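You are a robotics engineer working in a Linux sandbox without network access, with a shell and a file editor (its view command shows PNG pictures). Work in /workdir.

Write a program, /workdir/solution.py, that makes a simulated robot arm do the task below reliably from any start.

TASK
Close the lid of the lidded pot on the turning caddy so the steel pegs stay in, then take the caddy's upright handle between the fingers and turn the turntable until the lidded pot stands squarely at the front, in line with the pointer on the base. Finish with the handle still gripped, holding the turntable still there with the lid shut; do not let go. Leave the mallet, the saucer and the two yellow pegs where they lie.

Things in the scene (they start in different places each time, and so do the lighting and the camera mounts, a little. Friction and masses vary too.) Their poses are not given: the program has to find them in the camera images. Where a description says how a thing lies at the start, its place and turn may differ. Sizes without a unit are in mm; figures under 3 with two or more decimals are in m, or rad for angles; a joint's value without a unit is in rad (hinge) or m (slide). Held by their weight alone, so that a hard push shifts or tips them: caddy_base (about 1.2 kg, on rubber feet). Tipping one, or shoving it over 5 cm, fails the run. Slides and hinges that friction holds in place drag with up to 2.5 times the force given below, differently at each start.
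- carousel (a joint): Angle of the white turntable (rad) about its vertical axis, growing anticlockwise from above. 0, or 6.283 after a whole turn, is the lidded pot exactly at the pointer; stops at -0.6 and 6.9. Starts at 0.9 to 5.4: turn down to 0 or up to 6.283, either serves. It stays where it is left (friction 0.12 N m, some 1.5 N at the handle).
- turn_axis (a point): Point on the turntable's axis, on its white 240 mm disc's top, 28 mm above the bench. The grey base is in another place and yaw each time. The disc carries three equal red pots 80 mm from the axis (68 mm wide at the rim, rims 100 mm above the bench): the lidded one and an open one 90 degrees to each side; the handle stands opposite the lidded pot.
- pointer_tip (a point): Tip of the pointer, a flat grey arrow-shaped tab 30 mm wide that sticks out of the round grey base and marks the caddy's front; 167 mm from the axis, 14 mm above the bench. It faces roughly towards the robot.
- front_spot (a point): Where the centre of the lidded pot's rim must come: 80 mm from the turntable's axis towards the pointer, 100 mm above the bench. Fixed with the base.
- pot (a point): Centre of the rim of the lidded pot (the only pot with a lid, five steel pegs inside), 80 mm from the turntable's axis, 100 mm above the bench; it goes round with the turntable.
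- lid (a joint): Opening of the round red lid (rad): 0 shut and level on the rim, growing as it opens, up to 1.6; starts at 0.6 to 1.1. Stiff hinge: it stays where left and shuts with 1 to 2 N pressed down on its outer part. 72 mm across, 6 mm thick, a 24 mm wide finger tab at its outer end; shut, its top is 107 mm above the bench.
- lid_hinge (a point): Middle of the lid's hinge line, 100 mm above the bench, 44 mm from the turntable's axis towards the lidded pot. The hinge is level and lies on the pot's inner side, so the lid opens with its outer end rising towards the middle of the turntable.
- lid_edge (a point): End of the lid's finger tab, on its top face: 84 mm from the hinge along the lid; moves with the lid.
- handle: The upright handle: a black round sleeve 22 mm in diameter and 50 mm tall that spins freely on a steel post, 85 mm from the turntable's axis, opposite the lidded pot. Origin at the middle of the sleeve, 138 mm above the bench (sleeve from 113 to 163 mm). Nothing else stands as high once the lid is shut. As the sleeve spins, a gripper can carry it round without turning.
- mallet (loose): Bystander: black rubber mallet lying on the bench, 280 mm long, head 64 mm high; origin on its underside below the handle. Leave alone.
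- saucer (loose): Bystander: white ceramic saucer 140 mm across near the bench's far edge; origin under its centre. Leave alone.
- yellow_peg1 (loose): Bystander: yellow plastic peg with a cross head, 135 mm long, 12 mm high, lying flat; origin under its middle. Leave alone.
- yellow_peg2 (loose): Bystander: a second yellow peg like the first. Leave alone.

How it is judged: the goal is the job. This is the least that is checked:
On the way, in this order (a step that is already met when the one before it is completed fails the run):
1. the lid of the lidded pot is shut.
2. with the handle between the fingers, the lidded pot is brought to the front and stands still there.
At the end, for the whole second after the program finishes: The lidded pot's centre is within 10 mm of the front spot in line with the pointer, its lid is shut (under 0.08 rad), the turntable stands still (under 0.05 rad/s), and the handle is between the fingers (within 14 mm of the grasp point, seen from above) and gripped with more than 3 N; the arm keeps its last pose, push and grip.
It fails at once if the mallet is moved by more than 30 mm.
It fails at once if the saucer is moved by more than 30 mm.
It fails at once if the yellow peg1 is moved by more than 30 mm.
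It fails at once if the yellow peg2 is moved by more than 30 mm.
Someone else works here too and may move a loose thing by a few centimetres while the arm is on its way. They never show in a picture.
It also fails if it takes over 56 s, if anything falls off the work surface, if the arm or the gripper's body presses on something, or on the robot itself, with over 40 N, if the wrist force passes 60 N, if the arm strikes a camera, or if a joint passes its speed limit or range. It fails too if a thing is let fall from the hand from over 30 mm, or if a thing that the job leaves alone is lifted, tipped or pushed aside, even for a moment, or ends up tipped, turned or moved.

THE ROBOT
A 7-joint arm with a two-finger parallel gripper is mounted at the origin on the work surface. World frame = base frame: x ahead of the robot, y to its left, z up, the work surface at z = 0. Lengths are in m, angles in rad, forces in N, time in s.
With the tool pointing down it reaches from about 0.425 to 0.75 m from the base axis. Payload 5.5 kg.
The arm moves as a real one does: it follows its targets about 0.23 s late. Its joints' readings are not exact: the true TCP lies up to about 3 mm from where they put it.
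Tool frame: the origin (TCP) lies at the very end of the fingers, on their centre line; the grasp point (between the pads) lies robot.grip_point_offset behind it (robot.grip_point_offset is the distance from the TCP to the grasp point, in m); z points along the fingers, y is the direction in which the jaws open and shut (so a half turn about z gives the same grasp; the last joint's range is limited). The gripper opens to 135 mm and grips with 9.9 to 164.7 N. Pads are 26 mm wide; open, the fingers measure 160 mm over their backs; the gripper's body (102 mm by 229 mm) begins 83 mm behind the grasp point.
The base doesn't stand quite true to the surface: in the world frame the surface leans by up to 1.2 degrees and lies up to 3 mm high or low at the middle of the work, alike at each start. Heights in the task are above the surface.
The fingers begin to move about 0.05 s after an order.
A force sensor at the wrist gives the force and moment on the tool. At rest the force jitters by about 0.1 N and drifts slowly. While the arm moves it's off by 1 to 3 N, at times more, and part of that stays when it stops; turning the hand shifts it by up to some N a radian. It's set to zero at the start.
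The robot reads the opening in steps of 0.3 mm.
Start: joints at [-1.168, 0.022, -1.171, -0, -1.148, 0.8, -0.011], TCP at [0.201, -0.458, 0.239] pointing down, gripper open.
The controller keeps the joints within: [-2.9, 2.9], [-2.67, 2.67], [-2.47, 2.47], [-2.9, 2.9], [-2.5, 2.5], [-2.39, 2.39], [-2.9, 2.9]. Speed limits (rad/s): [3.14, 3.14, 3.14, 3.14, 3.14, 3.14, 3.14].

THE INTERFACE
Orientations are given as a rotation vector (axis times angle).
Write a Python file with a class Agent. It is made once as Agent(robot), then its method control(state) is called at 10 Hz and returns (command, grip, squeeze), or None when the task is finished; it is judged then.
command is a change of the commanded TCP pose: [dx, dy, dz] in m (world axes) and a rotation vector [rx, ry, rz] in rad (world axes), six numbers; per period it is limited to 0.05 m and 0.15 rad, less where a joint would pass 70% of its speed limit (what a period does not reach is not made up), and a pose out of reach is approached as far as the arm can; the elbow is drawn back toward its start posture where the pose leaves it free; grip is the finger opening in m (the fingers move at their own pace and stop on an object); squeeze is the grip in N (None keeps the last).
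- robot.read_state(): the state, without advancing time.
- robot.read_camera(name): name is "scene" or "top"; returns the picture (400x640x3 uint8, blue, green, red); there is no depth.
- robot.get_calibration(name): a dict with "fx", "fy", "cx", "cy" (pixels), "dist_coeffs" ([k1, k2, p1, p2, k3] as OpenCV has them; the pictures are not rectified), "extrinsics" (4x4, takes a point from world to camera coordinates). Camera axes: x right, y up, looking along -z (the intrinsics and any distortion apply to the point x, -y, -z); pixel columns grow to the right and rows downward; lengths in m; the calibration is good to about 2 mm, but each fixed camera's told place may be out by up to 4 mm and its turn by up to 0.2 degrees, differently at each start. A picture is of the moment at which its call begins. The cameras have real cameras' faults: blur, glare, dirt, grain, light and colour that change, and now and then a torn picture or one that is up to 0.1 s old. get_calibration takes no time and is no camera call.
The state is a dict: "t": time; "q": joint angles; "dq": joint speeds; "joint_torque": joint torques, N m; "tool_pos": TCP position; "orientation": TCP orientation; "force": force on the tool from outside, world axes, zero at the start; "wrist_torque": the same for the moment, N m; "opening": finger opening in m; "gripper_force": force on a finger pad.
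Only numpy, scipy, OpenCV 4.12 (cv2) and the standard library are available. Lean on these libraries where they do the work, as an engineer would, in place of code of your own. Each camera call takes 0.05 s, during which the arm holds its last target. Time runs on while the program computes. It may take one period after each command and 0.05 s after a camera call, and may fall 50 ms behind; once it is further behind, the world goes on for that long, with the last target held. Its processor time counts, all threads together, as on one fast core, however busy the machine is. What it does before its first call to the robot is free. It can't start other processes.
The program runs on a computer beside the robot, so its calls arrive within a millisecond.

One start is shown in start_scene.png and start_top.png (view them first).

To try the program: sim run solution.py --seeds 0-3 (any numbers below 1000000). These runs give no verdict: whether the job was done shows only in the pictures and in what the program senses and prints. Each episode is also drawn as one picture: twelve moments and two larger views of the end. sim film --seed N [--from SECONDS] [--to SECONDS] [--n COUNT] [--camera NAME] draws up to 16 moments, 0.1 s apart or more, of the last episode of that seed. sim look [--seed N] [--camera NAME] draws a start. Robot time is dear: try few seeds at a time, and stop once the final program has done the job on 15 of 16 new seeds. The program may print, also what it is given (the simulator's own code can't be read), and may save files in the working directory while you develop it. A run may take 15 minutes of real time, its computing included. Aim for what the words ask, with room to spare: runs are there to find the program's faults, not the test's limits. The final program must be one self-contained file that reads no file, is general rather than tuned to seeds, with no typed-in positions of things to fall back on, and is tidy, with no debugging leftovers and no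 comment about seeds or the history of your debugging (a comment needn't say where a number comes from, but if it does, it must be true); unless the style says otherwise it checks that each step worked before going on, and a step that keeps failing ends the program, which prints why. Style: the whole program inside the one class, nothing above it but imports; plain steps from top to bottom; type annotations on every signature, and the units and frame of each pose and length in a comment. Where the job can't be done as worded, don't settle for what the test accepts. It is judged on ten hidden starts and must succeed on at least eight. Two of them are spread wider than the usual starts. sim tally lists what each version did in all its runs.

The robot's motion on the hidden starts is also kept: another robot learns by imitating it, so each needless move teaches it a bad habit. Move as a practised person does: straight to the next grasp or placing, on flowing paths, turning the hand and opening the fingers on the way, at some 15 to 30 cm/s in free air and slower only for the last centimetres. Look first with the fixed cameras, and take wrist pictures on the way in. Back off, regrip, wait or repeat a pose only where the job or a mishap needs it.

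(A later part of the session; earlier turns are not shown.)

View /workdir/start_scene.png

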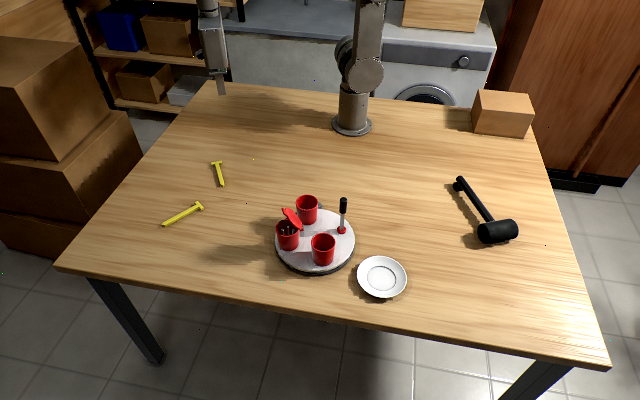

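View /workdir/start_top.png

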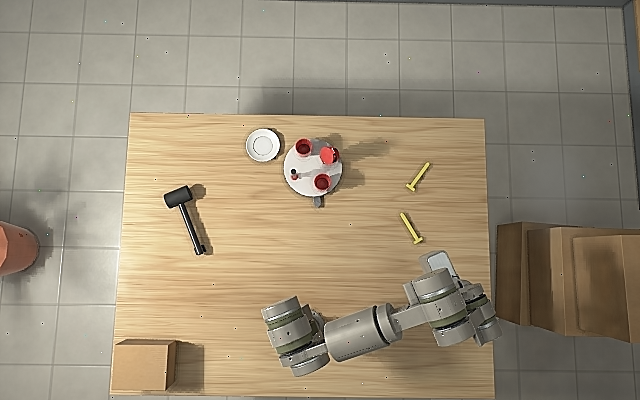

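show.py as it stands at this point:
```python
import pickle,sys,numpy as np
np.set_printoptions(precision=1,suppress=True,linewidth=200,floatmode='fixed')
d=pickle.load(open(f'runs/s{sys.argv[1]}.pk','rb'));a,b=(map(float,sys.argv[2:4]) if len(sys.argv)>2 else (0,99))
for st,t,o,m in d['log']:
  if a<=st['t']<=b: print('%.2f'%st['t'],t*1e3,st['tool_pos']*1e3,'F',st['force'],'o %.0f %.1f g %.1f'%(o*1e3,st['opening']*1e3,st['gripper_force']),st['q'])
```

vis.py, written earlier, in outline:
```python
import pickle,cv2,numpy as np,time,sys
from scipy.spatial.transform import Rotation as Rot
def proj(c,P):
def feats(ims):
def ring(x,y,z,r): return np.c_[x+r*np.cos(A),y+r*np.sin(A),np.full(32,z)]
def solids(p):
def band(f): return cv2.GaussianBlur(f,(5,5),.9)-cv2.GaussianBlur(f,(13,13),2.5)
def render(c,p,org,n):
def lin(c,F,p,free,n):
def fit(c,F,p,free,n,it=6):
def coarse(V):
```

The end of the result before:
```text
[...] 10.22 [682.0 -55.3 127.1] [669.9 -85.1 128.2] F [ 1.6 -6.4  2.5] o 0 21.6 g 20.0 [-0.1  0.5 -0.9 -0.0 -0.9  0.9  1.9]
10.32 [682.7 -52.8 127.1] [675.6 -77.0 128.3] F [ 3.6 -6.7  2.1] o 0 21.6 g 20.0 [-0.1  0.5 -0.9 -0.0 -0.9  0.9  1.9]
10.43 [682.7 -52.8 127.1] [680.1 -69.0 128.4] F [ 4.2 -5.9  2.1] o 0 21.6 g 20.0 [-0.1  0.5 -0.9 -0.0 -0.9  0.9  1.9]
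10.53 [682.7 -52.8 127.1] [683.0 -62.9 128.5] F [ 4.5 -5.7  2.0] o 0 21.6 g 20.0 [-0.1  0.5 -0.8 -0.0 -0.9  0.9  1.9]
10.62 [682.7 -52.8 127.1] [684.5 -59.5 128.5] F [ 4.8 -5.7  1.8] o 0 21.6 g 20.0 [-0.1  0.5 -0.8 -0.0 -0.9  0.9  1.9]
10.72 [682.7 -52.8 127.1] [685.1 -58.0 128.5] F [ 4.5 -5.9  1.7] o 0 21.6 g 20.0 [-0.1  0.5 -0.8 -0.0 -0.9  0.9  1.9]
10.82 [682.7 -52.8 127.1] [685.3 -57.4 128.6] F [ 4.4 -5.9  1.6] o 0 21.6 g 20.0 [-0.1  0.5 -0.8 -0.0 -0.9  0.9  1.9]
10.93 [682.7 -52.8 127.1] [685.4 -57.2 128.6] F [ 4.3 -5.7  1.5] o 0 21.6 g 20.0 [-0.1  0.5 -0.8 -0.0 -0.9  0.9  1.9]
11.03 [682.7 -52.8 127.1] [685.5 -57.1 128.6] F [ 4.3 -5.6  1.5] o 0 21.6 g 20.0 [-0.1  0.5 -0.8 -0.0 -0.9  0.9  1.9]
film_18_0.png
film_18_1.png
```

View /workdir/pics/film_18_0.png

```bash
cd /workdir; python3 show.py 1 4.5 99 | cut -c1-100; cat > ims.py <<'E'
import pickle,sys,cv2,numpy as np
from vis import proj
rows=[]
for s in sys.argv[1:]:
    d=pickle.load(open(f'runs/s{s}.pk','rb'));m=d['log'][1][3];u,v=proj(d['cal']['scene'],np.r_[m[:2],.09]).astype(int)
    L=[(t,im) for t,c,im in d['ims'] if c=='scene'];L=[x for i,x in enumerate(L) if i==len(L)-1 or L[i+1][0]-x[0]>.12];T=[]
    for t,im in L[:4]+L[4:][-1:]:
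        x=cv2.resize(im[v-75:v+75,u-75:u+75],(380,380),interpolation=cv2.INTER_CUBIC);cv2.putText(x,f'{s} t={t:.1f}',(5,20),0,.6,(255,0,0),2);T.append(x)
    rows.append(np.hstack(T+[T[0]*0]*(5-len(T))))
cv2.imwrite('o.png',np.vstack(rows))
E
python3 ims.py 0 1
```

View /workdir/o.png

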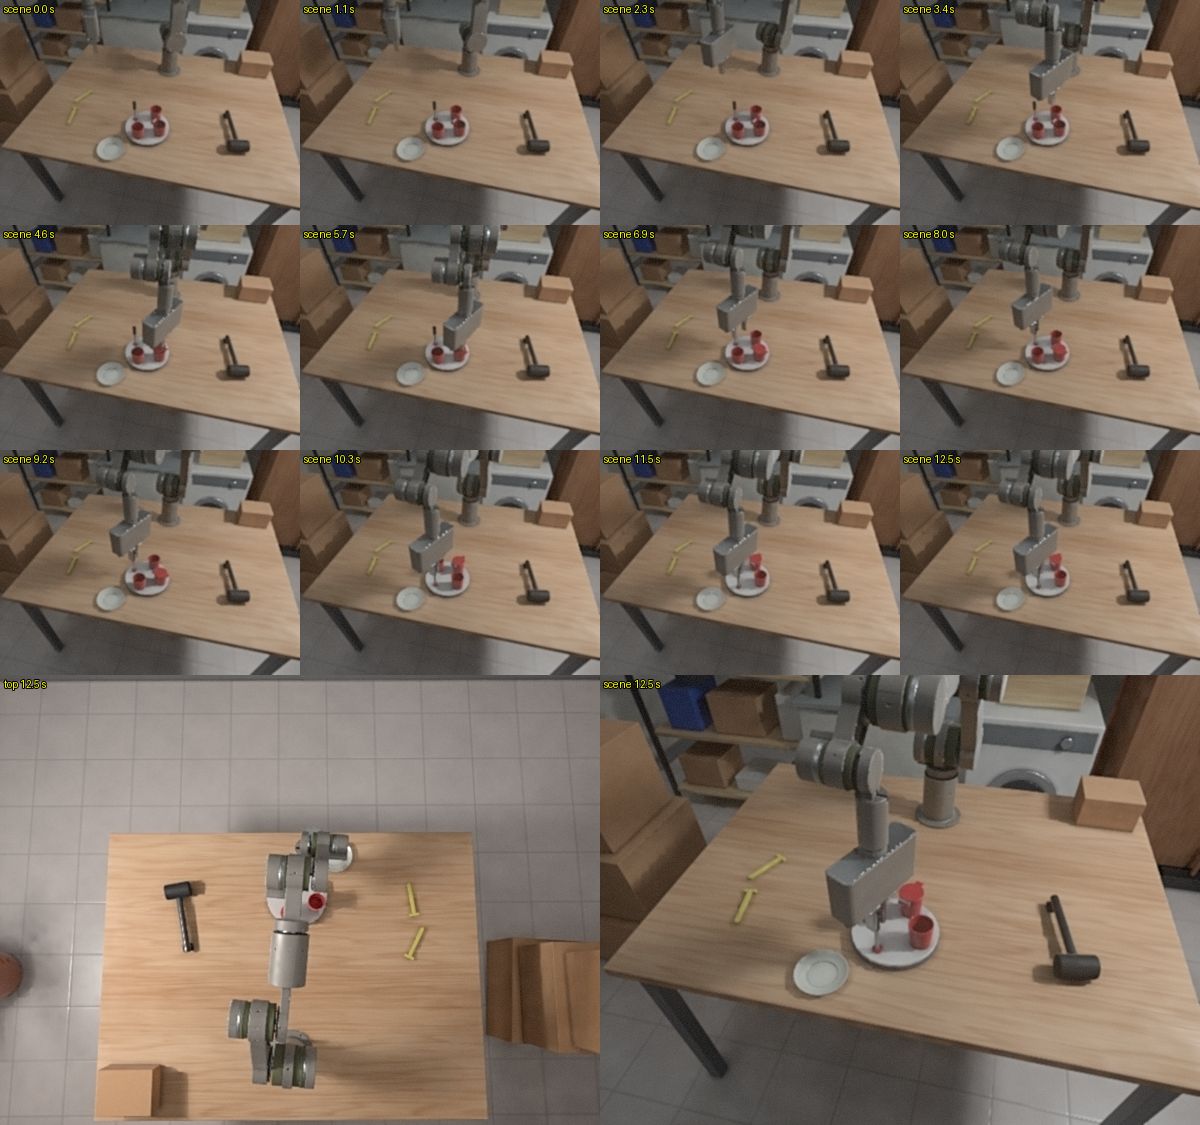

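```text
4.52 [640.9 185.7 141.6] [622.4 200.2 165.0] F [1.0 1.0 0.2] o 0 0.3 g 0.0 [ 0.3  0.4 -0.9  0.0 -0.9
4.62 [644.3 183.4 135.6] [628.6 195.4 157.2] F [0.9 0.6 0.3] o 0 0.3 g 0.0 [ 0.3  0.5 -0.9  0.0 -0.9
4.72 [646.9 181.7 130.4] [634.1 190.9 149.9] F [ 0.9  0.1 -0.1] o 0 0.3 g 0.0 [ 0.3  0.5 -0.9  0.0 -
4.82 [648.7 180.4 126.2] [639.1 187.3 143.6] F [0.5 0.7 1.6] o 0 0.3 g 0.7 [ 0.3  0.5 -0.9  0.0 -0.9
4.92 [650.1 179.5 122.9] [643.3 184.2 138.1] F [0.4 1.7 0.5] o 0 0.3 g 0.5 [ 0.3  0.5 -0.9 -0.0 -0.9
5.02 [651.1 178.8 120.3] [646.3 182.2 132.9] F [0.8 0.7 1.6] o 0 0.3 g 0.6 [ 0.3  0.5 -0.9 -0.0 -0.9
5.12 [651.9 178.3 118.3] [648.3 180.7 128.4] F [1.1 1.4 1.1] o 0 0.3 g 0.5 [ 0.3  0.5 -0.9 -0.0 -0.9
5.22 [652.5 177.9 116.7] [649.7 179.6 124.7] F [0.7 2.0 0.7] o 0 0.3 g 0.5 [ 0.3  0.5 -0.9 -0.0 -0.9
5.32 [652.5 177.9 115.2] [650.6 178.8 121.8] F [0.0 1.6 1.0] o 0 0.3 g 0.4 [ 0.3  0.5 -0.9 -0.0 -0.9
5.42 [652.5 177.9 113.7] [651.4 178.2 119.5] F [-0.0  1.3  0.5] o 0 0.3 g 0.4 [ 0.3  0.5 -0.9 -0.0 -
5.52 [652.5 177.9 112.2] [651.9 177.8 117.7] F [-0.2  1.2  1.0] o 0 0.3 g 0.4 [ 0.3  0.5 -0.9 -0.0 -
5.62 [652.5 177.9 110.7] [652.2 177.6 116.1] F [-0.3  1.2  0.9] o 0 0.3 g 0.4 [ 0.3  0.5 -0.9 -0.0 -
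5.72 [652.5 177.9 109.2] [652.5 177.5 114.6] F [-0.1  0.4  0.7] o 0 0.3 g 0.5 [ 0.3  0.5 -0.9 -0.0 -
5.82 [652.5 177.9 107.7] [652.7 177.4 113.1] F [ 0.4 -0.3  0.9] o 0 0.3 g 0.5 [ 0.3  0.5 -0.9 -0.0 -
5.92 [652.5 177.9 106.2] [652.8 177.4 111.6] F [ 0.7 -0.2  1.0] o 0 0.3 g 0.5 [ 0.3  0.5 -0.9 -0.0 -
6.02 [653.0 177.4 114.3] [653.0 177.4 110.3] F [-0.3 -1.8 10.6] o 0 0.3 g 5.4 [ 0.3  0.5 -0.9 -0.0 -
6.12 [652.5 177.8 116.7] [653.1 177.5 110.1] F [-2.4 -1.5 19.7] o 0 0.3 g 9.8 [ 0.3  0.5 -0.9 -0.0 -
6.22 [650.4 179.1 123.7] [653.1 177.5 110.1] F [-2.4 -1.5 19.8] o 0 0.3 g 9.9 [ 0.3  0.5 -0.9 -0.0 -
6.32 [644.9 182.9 133.8] [653.2 177.6 110.4] F [-6.2  0.4  8.2] o 65 0.3 g 4.2 [ 0.3  0.5 -0.9 -0.0 
6.42 [635.1 189.8 142.3] [653.9 177.7 112.2] F [ 1.0  0.7 -0.2] o 65 4.8 g 0.0 [ 0.3  0.5 -0.9 -0.0 
6.52 [621.0 199.6 146.9] [651.2 177.4 116.7] F [ 1.2 -0.6 -1.2] o 65 22.2 g 0.0 [ 0.3  0.5 -0.9 -0.0
6.62 [604.8 211.0 147.5] [644.7 180.7 126.2] F [ 0.2  0.1 -1.7] o 65 42.2 g 0.0 [ 0.3  0.5 -0.9 -0.0
6.72 [588.9 222.3 146.6] [637.5 188.8 139.6] F [ 1.2 -1.1  2.4] o 65 60.2 g 0.0 [ 0.3  0.5 -0.9 -0.0
6.82 [573.8 232.9 144.6] [621.5 198.0 146.3] F [-0.2  0.3 -0.7] o 65 64.4 g 0.0 [ 0.3  0.4 -0.9 -0.0
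6.92 [560.2 242.6 141.3] [606.4 208.8 148.0] F [-0.6  1.2 -0.1] o 65 65.0 g 0.0 [ 0.3  0.4 -1.0 -0.0
7.02 [548.6 250.8 137.5] [591.4 219.7 148.1] F [0.2 0.5 0.1] o 65 65.0 g 0.0 [ 0.3  0.4 -1.0 -0.0 -0
7.12 [538.9 257.7 134.9] [576.7 230.0 146.6] F [-0.5  2.2  0.9] o 65 65.0 g 0.0 [ 0.4  0.3 -1.0 -0.0
7.22 [530.9 263.3 133.3] [563.3 239.5 143.9] F [ 0.3  1.1 -0.6] o 65 65.0 g 0.0 [ 0.4  0.3 -1.1 -0.0
7.32 [524.4 267.9 132.4] [551.6 247.8 140.8] F [-0.2 -0.0 -0.0] o 65 65.0 g 0.0 [ 0.4  0.3 -1.1 -0.0
7.42 [519.3 271.5 131.9] [541.9 255.1 137.7] F [ 0.2  0.6 -0.3] o 65 65.0 g 0.0 [ 0.4  0.3 -1.1 -0.0
7.52 [515.3 274.3 131.7] [533.5 261.1 135.4] F [-0.0  0.7  0.2] o 65 65.0 g 0.0 [ 0.4  0.3 -1.1 -0.0
7.62 [512.2 276.5 131.6] [526.7 265.9 134.0] F [-0.2  0.6 -0.6] o 65 65.0 g 0.0 [ 0.5  0.3 -1.2 -0.0
7.72 [509.8 278.2 131.6] [521.2 269.8 133.1] F [0.4 0.7 0.3] o 65 65.0 g 0.0 [ 0.5  0.2 -1.2 -0.0 -1
7.82 [507.9 279.5 131.5] [516.9 272.9 132.7] F [-0.2  0.8  0.8] o 65 65.0 g 0.0 [ 0.5  0.2 -1.2 -0.0
7.92 [507.9 279.5 131.5] [513.5 275.3 132.4] F [-0.1  0.4  0.2] o 65 65.0 g 0.0 [ 0.5  0.2 -1.2 -0.0
8.02 [507.9 279.5 131.5] [510.9 277.1 132.2] F [0.2 1.0 0.5] o 65 65.0 g 0.0 [ 0.5  0.2 -1.2 -0.0 -1
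8.12 [507.9 279.5 131.5] [509.3 278.3 132.2] F [0.3 0.8 0.2] o 0 65.0 g 0.0 [ 0.5  0.2 -1.2 -0.0 -1.
8.22 [507.9 279.5 131.5] [508.6 278.8 132.1] F [ 0.5  0.9 -0.3] o 0 60.5 g 0.0 [ 0.5  0.2 -1.2 -0.0 
8.32 [507.9 279.5 131.5] [508.3 279.0 132.1] F [0.3 0.5 0.0] o 0 43.1 g 0.0 [ 0.5  0.2 -1.2 -0.0 -1.
8.42 [507.9 279.5 131.5] [507.8 278.7 132.0] F [-1.3 -3.6  3.8] o 0 23.2 g 2.5 [ 0.5  0.2 -1.2 -0.0 
8.52 [507.9 279.5 131.5] [508.0 278.9 132.0] F [0.0 0.7 2.0] o 0 21.6 g 20.0 [ 0.5  0.2 -1.2 -0.0 -1
8.62 [507.9 279.5 131.5] [508.0 278.9 132.0] F [0.2 0.5 1.8] o 0 21.6 g 20.0 [ 0.5  0.2 -1.2 -0.0 -1
8.72 [507.9 279.5 131.5] [508.0 278.9 132.0] F [0.2 0.5 1.7] o 0 21.6 g 20.0 [ 0.5  0.2 -1.2 -0.0 -1
8.82 [507.9 279.5 131.5] [508.0 278.9 132.0] F [0.1 0.4 1.9] o 0 21.6 g 20.0 [ 0.5  0.2 -1.2 -0.0 -1
8.92 [507.9 279.5 131.5] [508.0 278.9 132.0] F [0.1 0.6 1.7] o 0 21.6 g 20.0 [ 0.5  0.2 -1.2 -0.0 -1
9.02 [507.9 279.5 131.5] [508.0 278.9 132.0] F [0.2 0.5 1.8] o 0 21.6 g 20.0 [ 0.5  0.2 -1.2 -0.0 -1
9.12 [509.4 281.4 131.6] [508.0 278.9 132.0] F [0.2 0.5 1.8] o 0 21.6 g 20.0 [ 0.5  0.2 -1.2 -0.0 -1
9.43 [514.0 286.6 131.7] [508.0 278.9 132.0] F [0.1 0.6 1.7] o 0 21.6 g 20.0 [ 0.5  0.2 -1.2 -0.0 -1
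9.53 [520.9 293.2 131.8] [507.9 279.1 132.0] F [ 3.3 -4.6  0.4] o 0 21.6 g 20.0 [ 0.5  0.2 -1.2 -0.0
9.62 [528.7 299.0 131.8] [508.7 280.7 132.1] F [-3.7 -3.7 -1.8] o 0 21.6 g 20.0 [ 0.5  0.2 -1.2 -0.0
9.72 [537.0 303.9 131.9] [513.6 285.9 132.3] F [-1.4 -0.2 -6.4] o 0 21.6 g 20.0 [ 0.5  0.2 -1.2 -0.0
9.82 [545.8 307.8 132.0] [520.4 292.0 132.6] F [-1.6  1.9 -5.1] o 0 21.6 g 20.0 [ 0.5  0.3 -1.1 -0.0
9.93 [555.0 310.7 132.1] [527.8 297.5 132.6] F [-3.0  2.5 -5.2] o 0 21.6 g 20.0 [ 0.5  0.3 -1.1 -0.0
10.03 [564.5 312.5 132.1] [536.0 302.4 132.7] F [-2.5  2.6 -4.6] o 0 21.6 g 20.0 [ 0.5  0.3 -1.1 -0.
10.12 [574.1 313.2 132.2] [544.4 307.0 132.7] F [-1.7  2.3 -4.8] o 0 21.6 g 20.0 [ 0.5  0.4 -1.0 -0.
10.22 [583.8 312.8 132.2] [552.4 311.4 132.6] F [-2.3  0.2 -3.7] o 0 21.6 g 20.0 [ 0.5  0.4 -1.0 -0.
10.32 [593.3 311.4 132.2] [560.9 314.6 132.7] F [-2.2  1.3 -4.0] o 0 21.6 g 20.0 [ 0.5  0.4 -1.0 -0.
10.43 [602.6 308.9 132.2] [570.5 316.2 132.8] F [-2.6  3.0 -4.2] o 0 21.6 g 20.0 [ 0.5  0.4 -1.0 -0.
10.53 [611.6 305.3 132.2] [580.4 315.6 132.9] F [-2.3  2.6 -4.8] o 0 21.6 g 20.0 [ 0.5  0.5 -0.9 -0.
10.62 [620.1 300.7 132.2] [590.5 313.1 132.9] F [-1.4  3.2 -5.3] o 0 21.6 g 20.0 [ 0.5  0.5 -0.9 -0.
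10.72 [628.0 295.2 132.1] [600.3 309.8 132.9] F [-2.6  3.7 -4.6] o 0 21.6 g 20.0 [ 0.5  0.5 -0.9 -0.
10.82 [635.3 288.9 132.1] [609.7 305.7 132.9] F [-2.9  5.0 -3.8] o 0 21.6 g 20.0 [ 0.5  0.5 -0.8 -0.
10.93 [641.8 281.8 132.0] [618.4 300.9 132.8] F [-1.9  4.6 -3.6] o 0 21.6 g 20.0 [ 0.4  0.5 -0.8 -0.
11.03 [647.4 273.9 131.9] [626.5 295.5 132.8] F [-3.0  4.7 -3.3] o 0 21.6 g 20.0 [ 0.4  0.6 -0.8 -0.
11.12 [652.1 265.5 131.9] [633.9 289.3 132.8] F [-2.1  5.5 -3.6] o 0 21.6 g 20.0 [ 0.4  0.6 -0.8 -0.
11.22 [655.8 256.7 131.8] [640.6 282.5 132.8] F [-1.1  7.0 -2.9] o 0 21.6 g 20.0 [ 0.4  0.6 -0.8 -0.
11.32 [657.9 250.0 131.7] [646.7 275.0 132.8] F [-1.5  6.9 -3.2] o 0 21.6 g 20.0 [ 0.4  0.6 -0.8 -0.
11.43 [658.5 247.7 131.7] [651.6 266.8 132.7] F [-0.8  6.7 -2.9] o 0 21.6 g 20.0 [ 0.4  0.6 -0.8 -0.
11.53 [658.5 247.7 131.7] [655.1 258.9 132.6] F [-1.4  5.1 -3.6] o 0 21.6 g 20.0 [ 0.4  0.6 -0.8 -0.
11.62 [658.5 247.7 131.7] [657.6 253.0 132.6] F [-1.0  5.4 -3.2] o 0 21.6 g 20.0 [ 0.4  0.6 -0.8 -0.
11.72 [658.5 247.7 131.7] [658.8 249.8 132.6] F [-1.7  5.5 -3.0] o 0 21.6 g 20.0 [ 0.4  0.6 -0.8 -0.
11.82 [658.5 247.7 131.7] [659.3 248.5 132.6] F [-1.7  6.3 -3.0] o 0 21.6 g 20.0 [ 0.4  0.6 -0.8 -0.
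11.93 [658.5 247.7 131.7] [659.5 247.9 132.6] F [-1.8  6.4 -2.8] o 0 21.6 g 20.0 [ 0.4  0.6 -0.8 -0.
12.03 [658.5 247.7 131.7] [660.0 247.8 132.7] F [-1.6  5.3 -3.6] o 0 21.6 g 20.0 [ 0.4  0.6 -0.8 -0.
12.12 [658.5 247.7 131.7] [660.2 247.7 132.7] F [-1.8  5.4 -3.7] o 0 21.6 g 20.0 [ 0.4  0.6 -0.8 -0.
```

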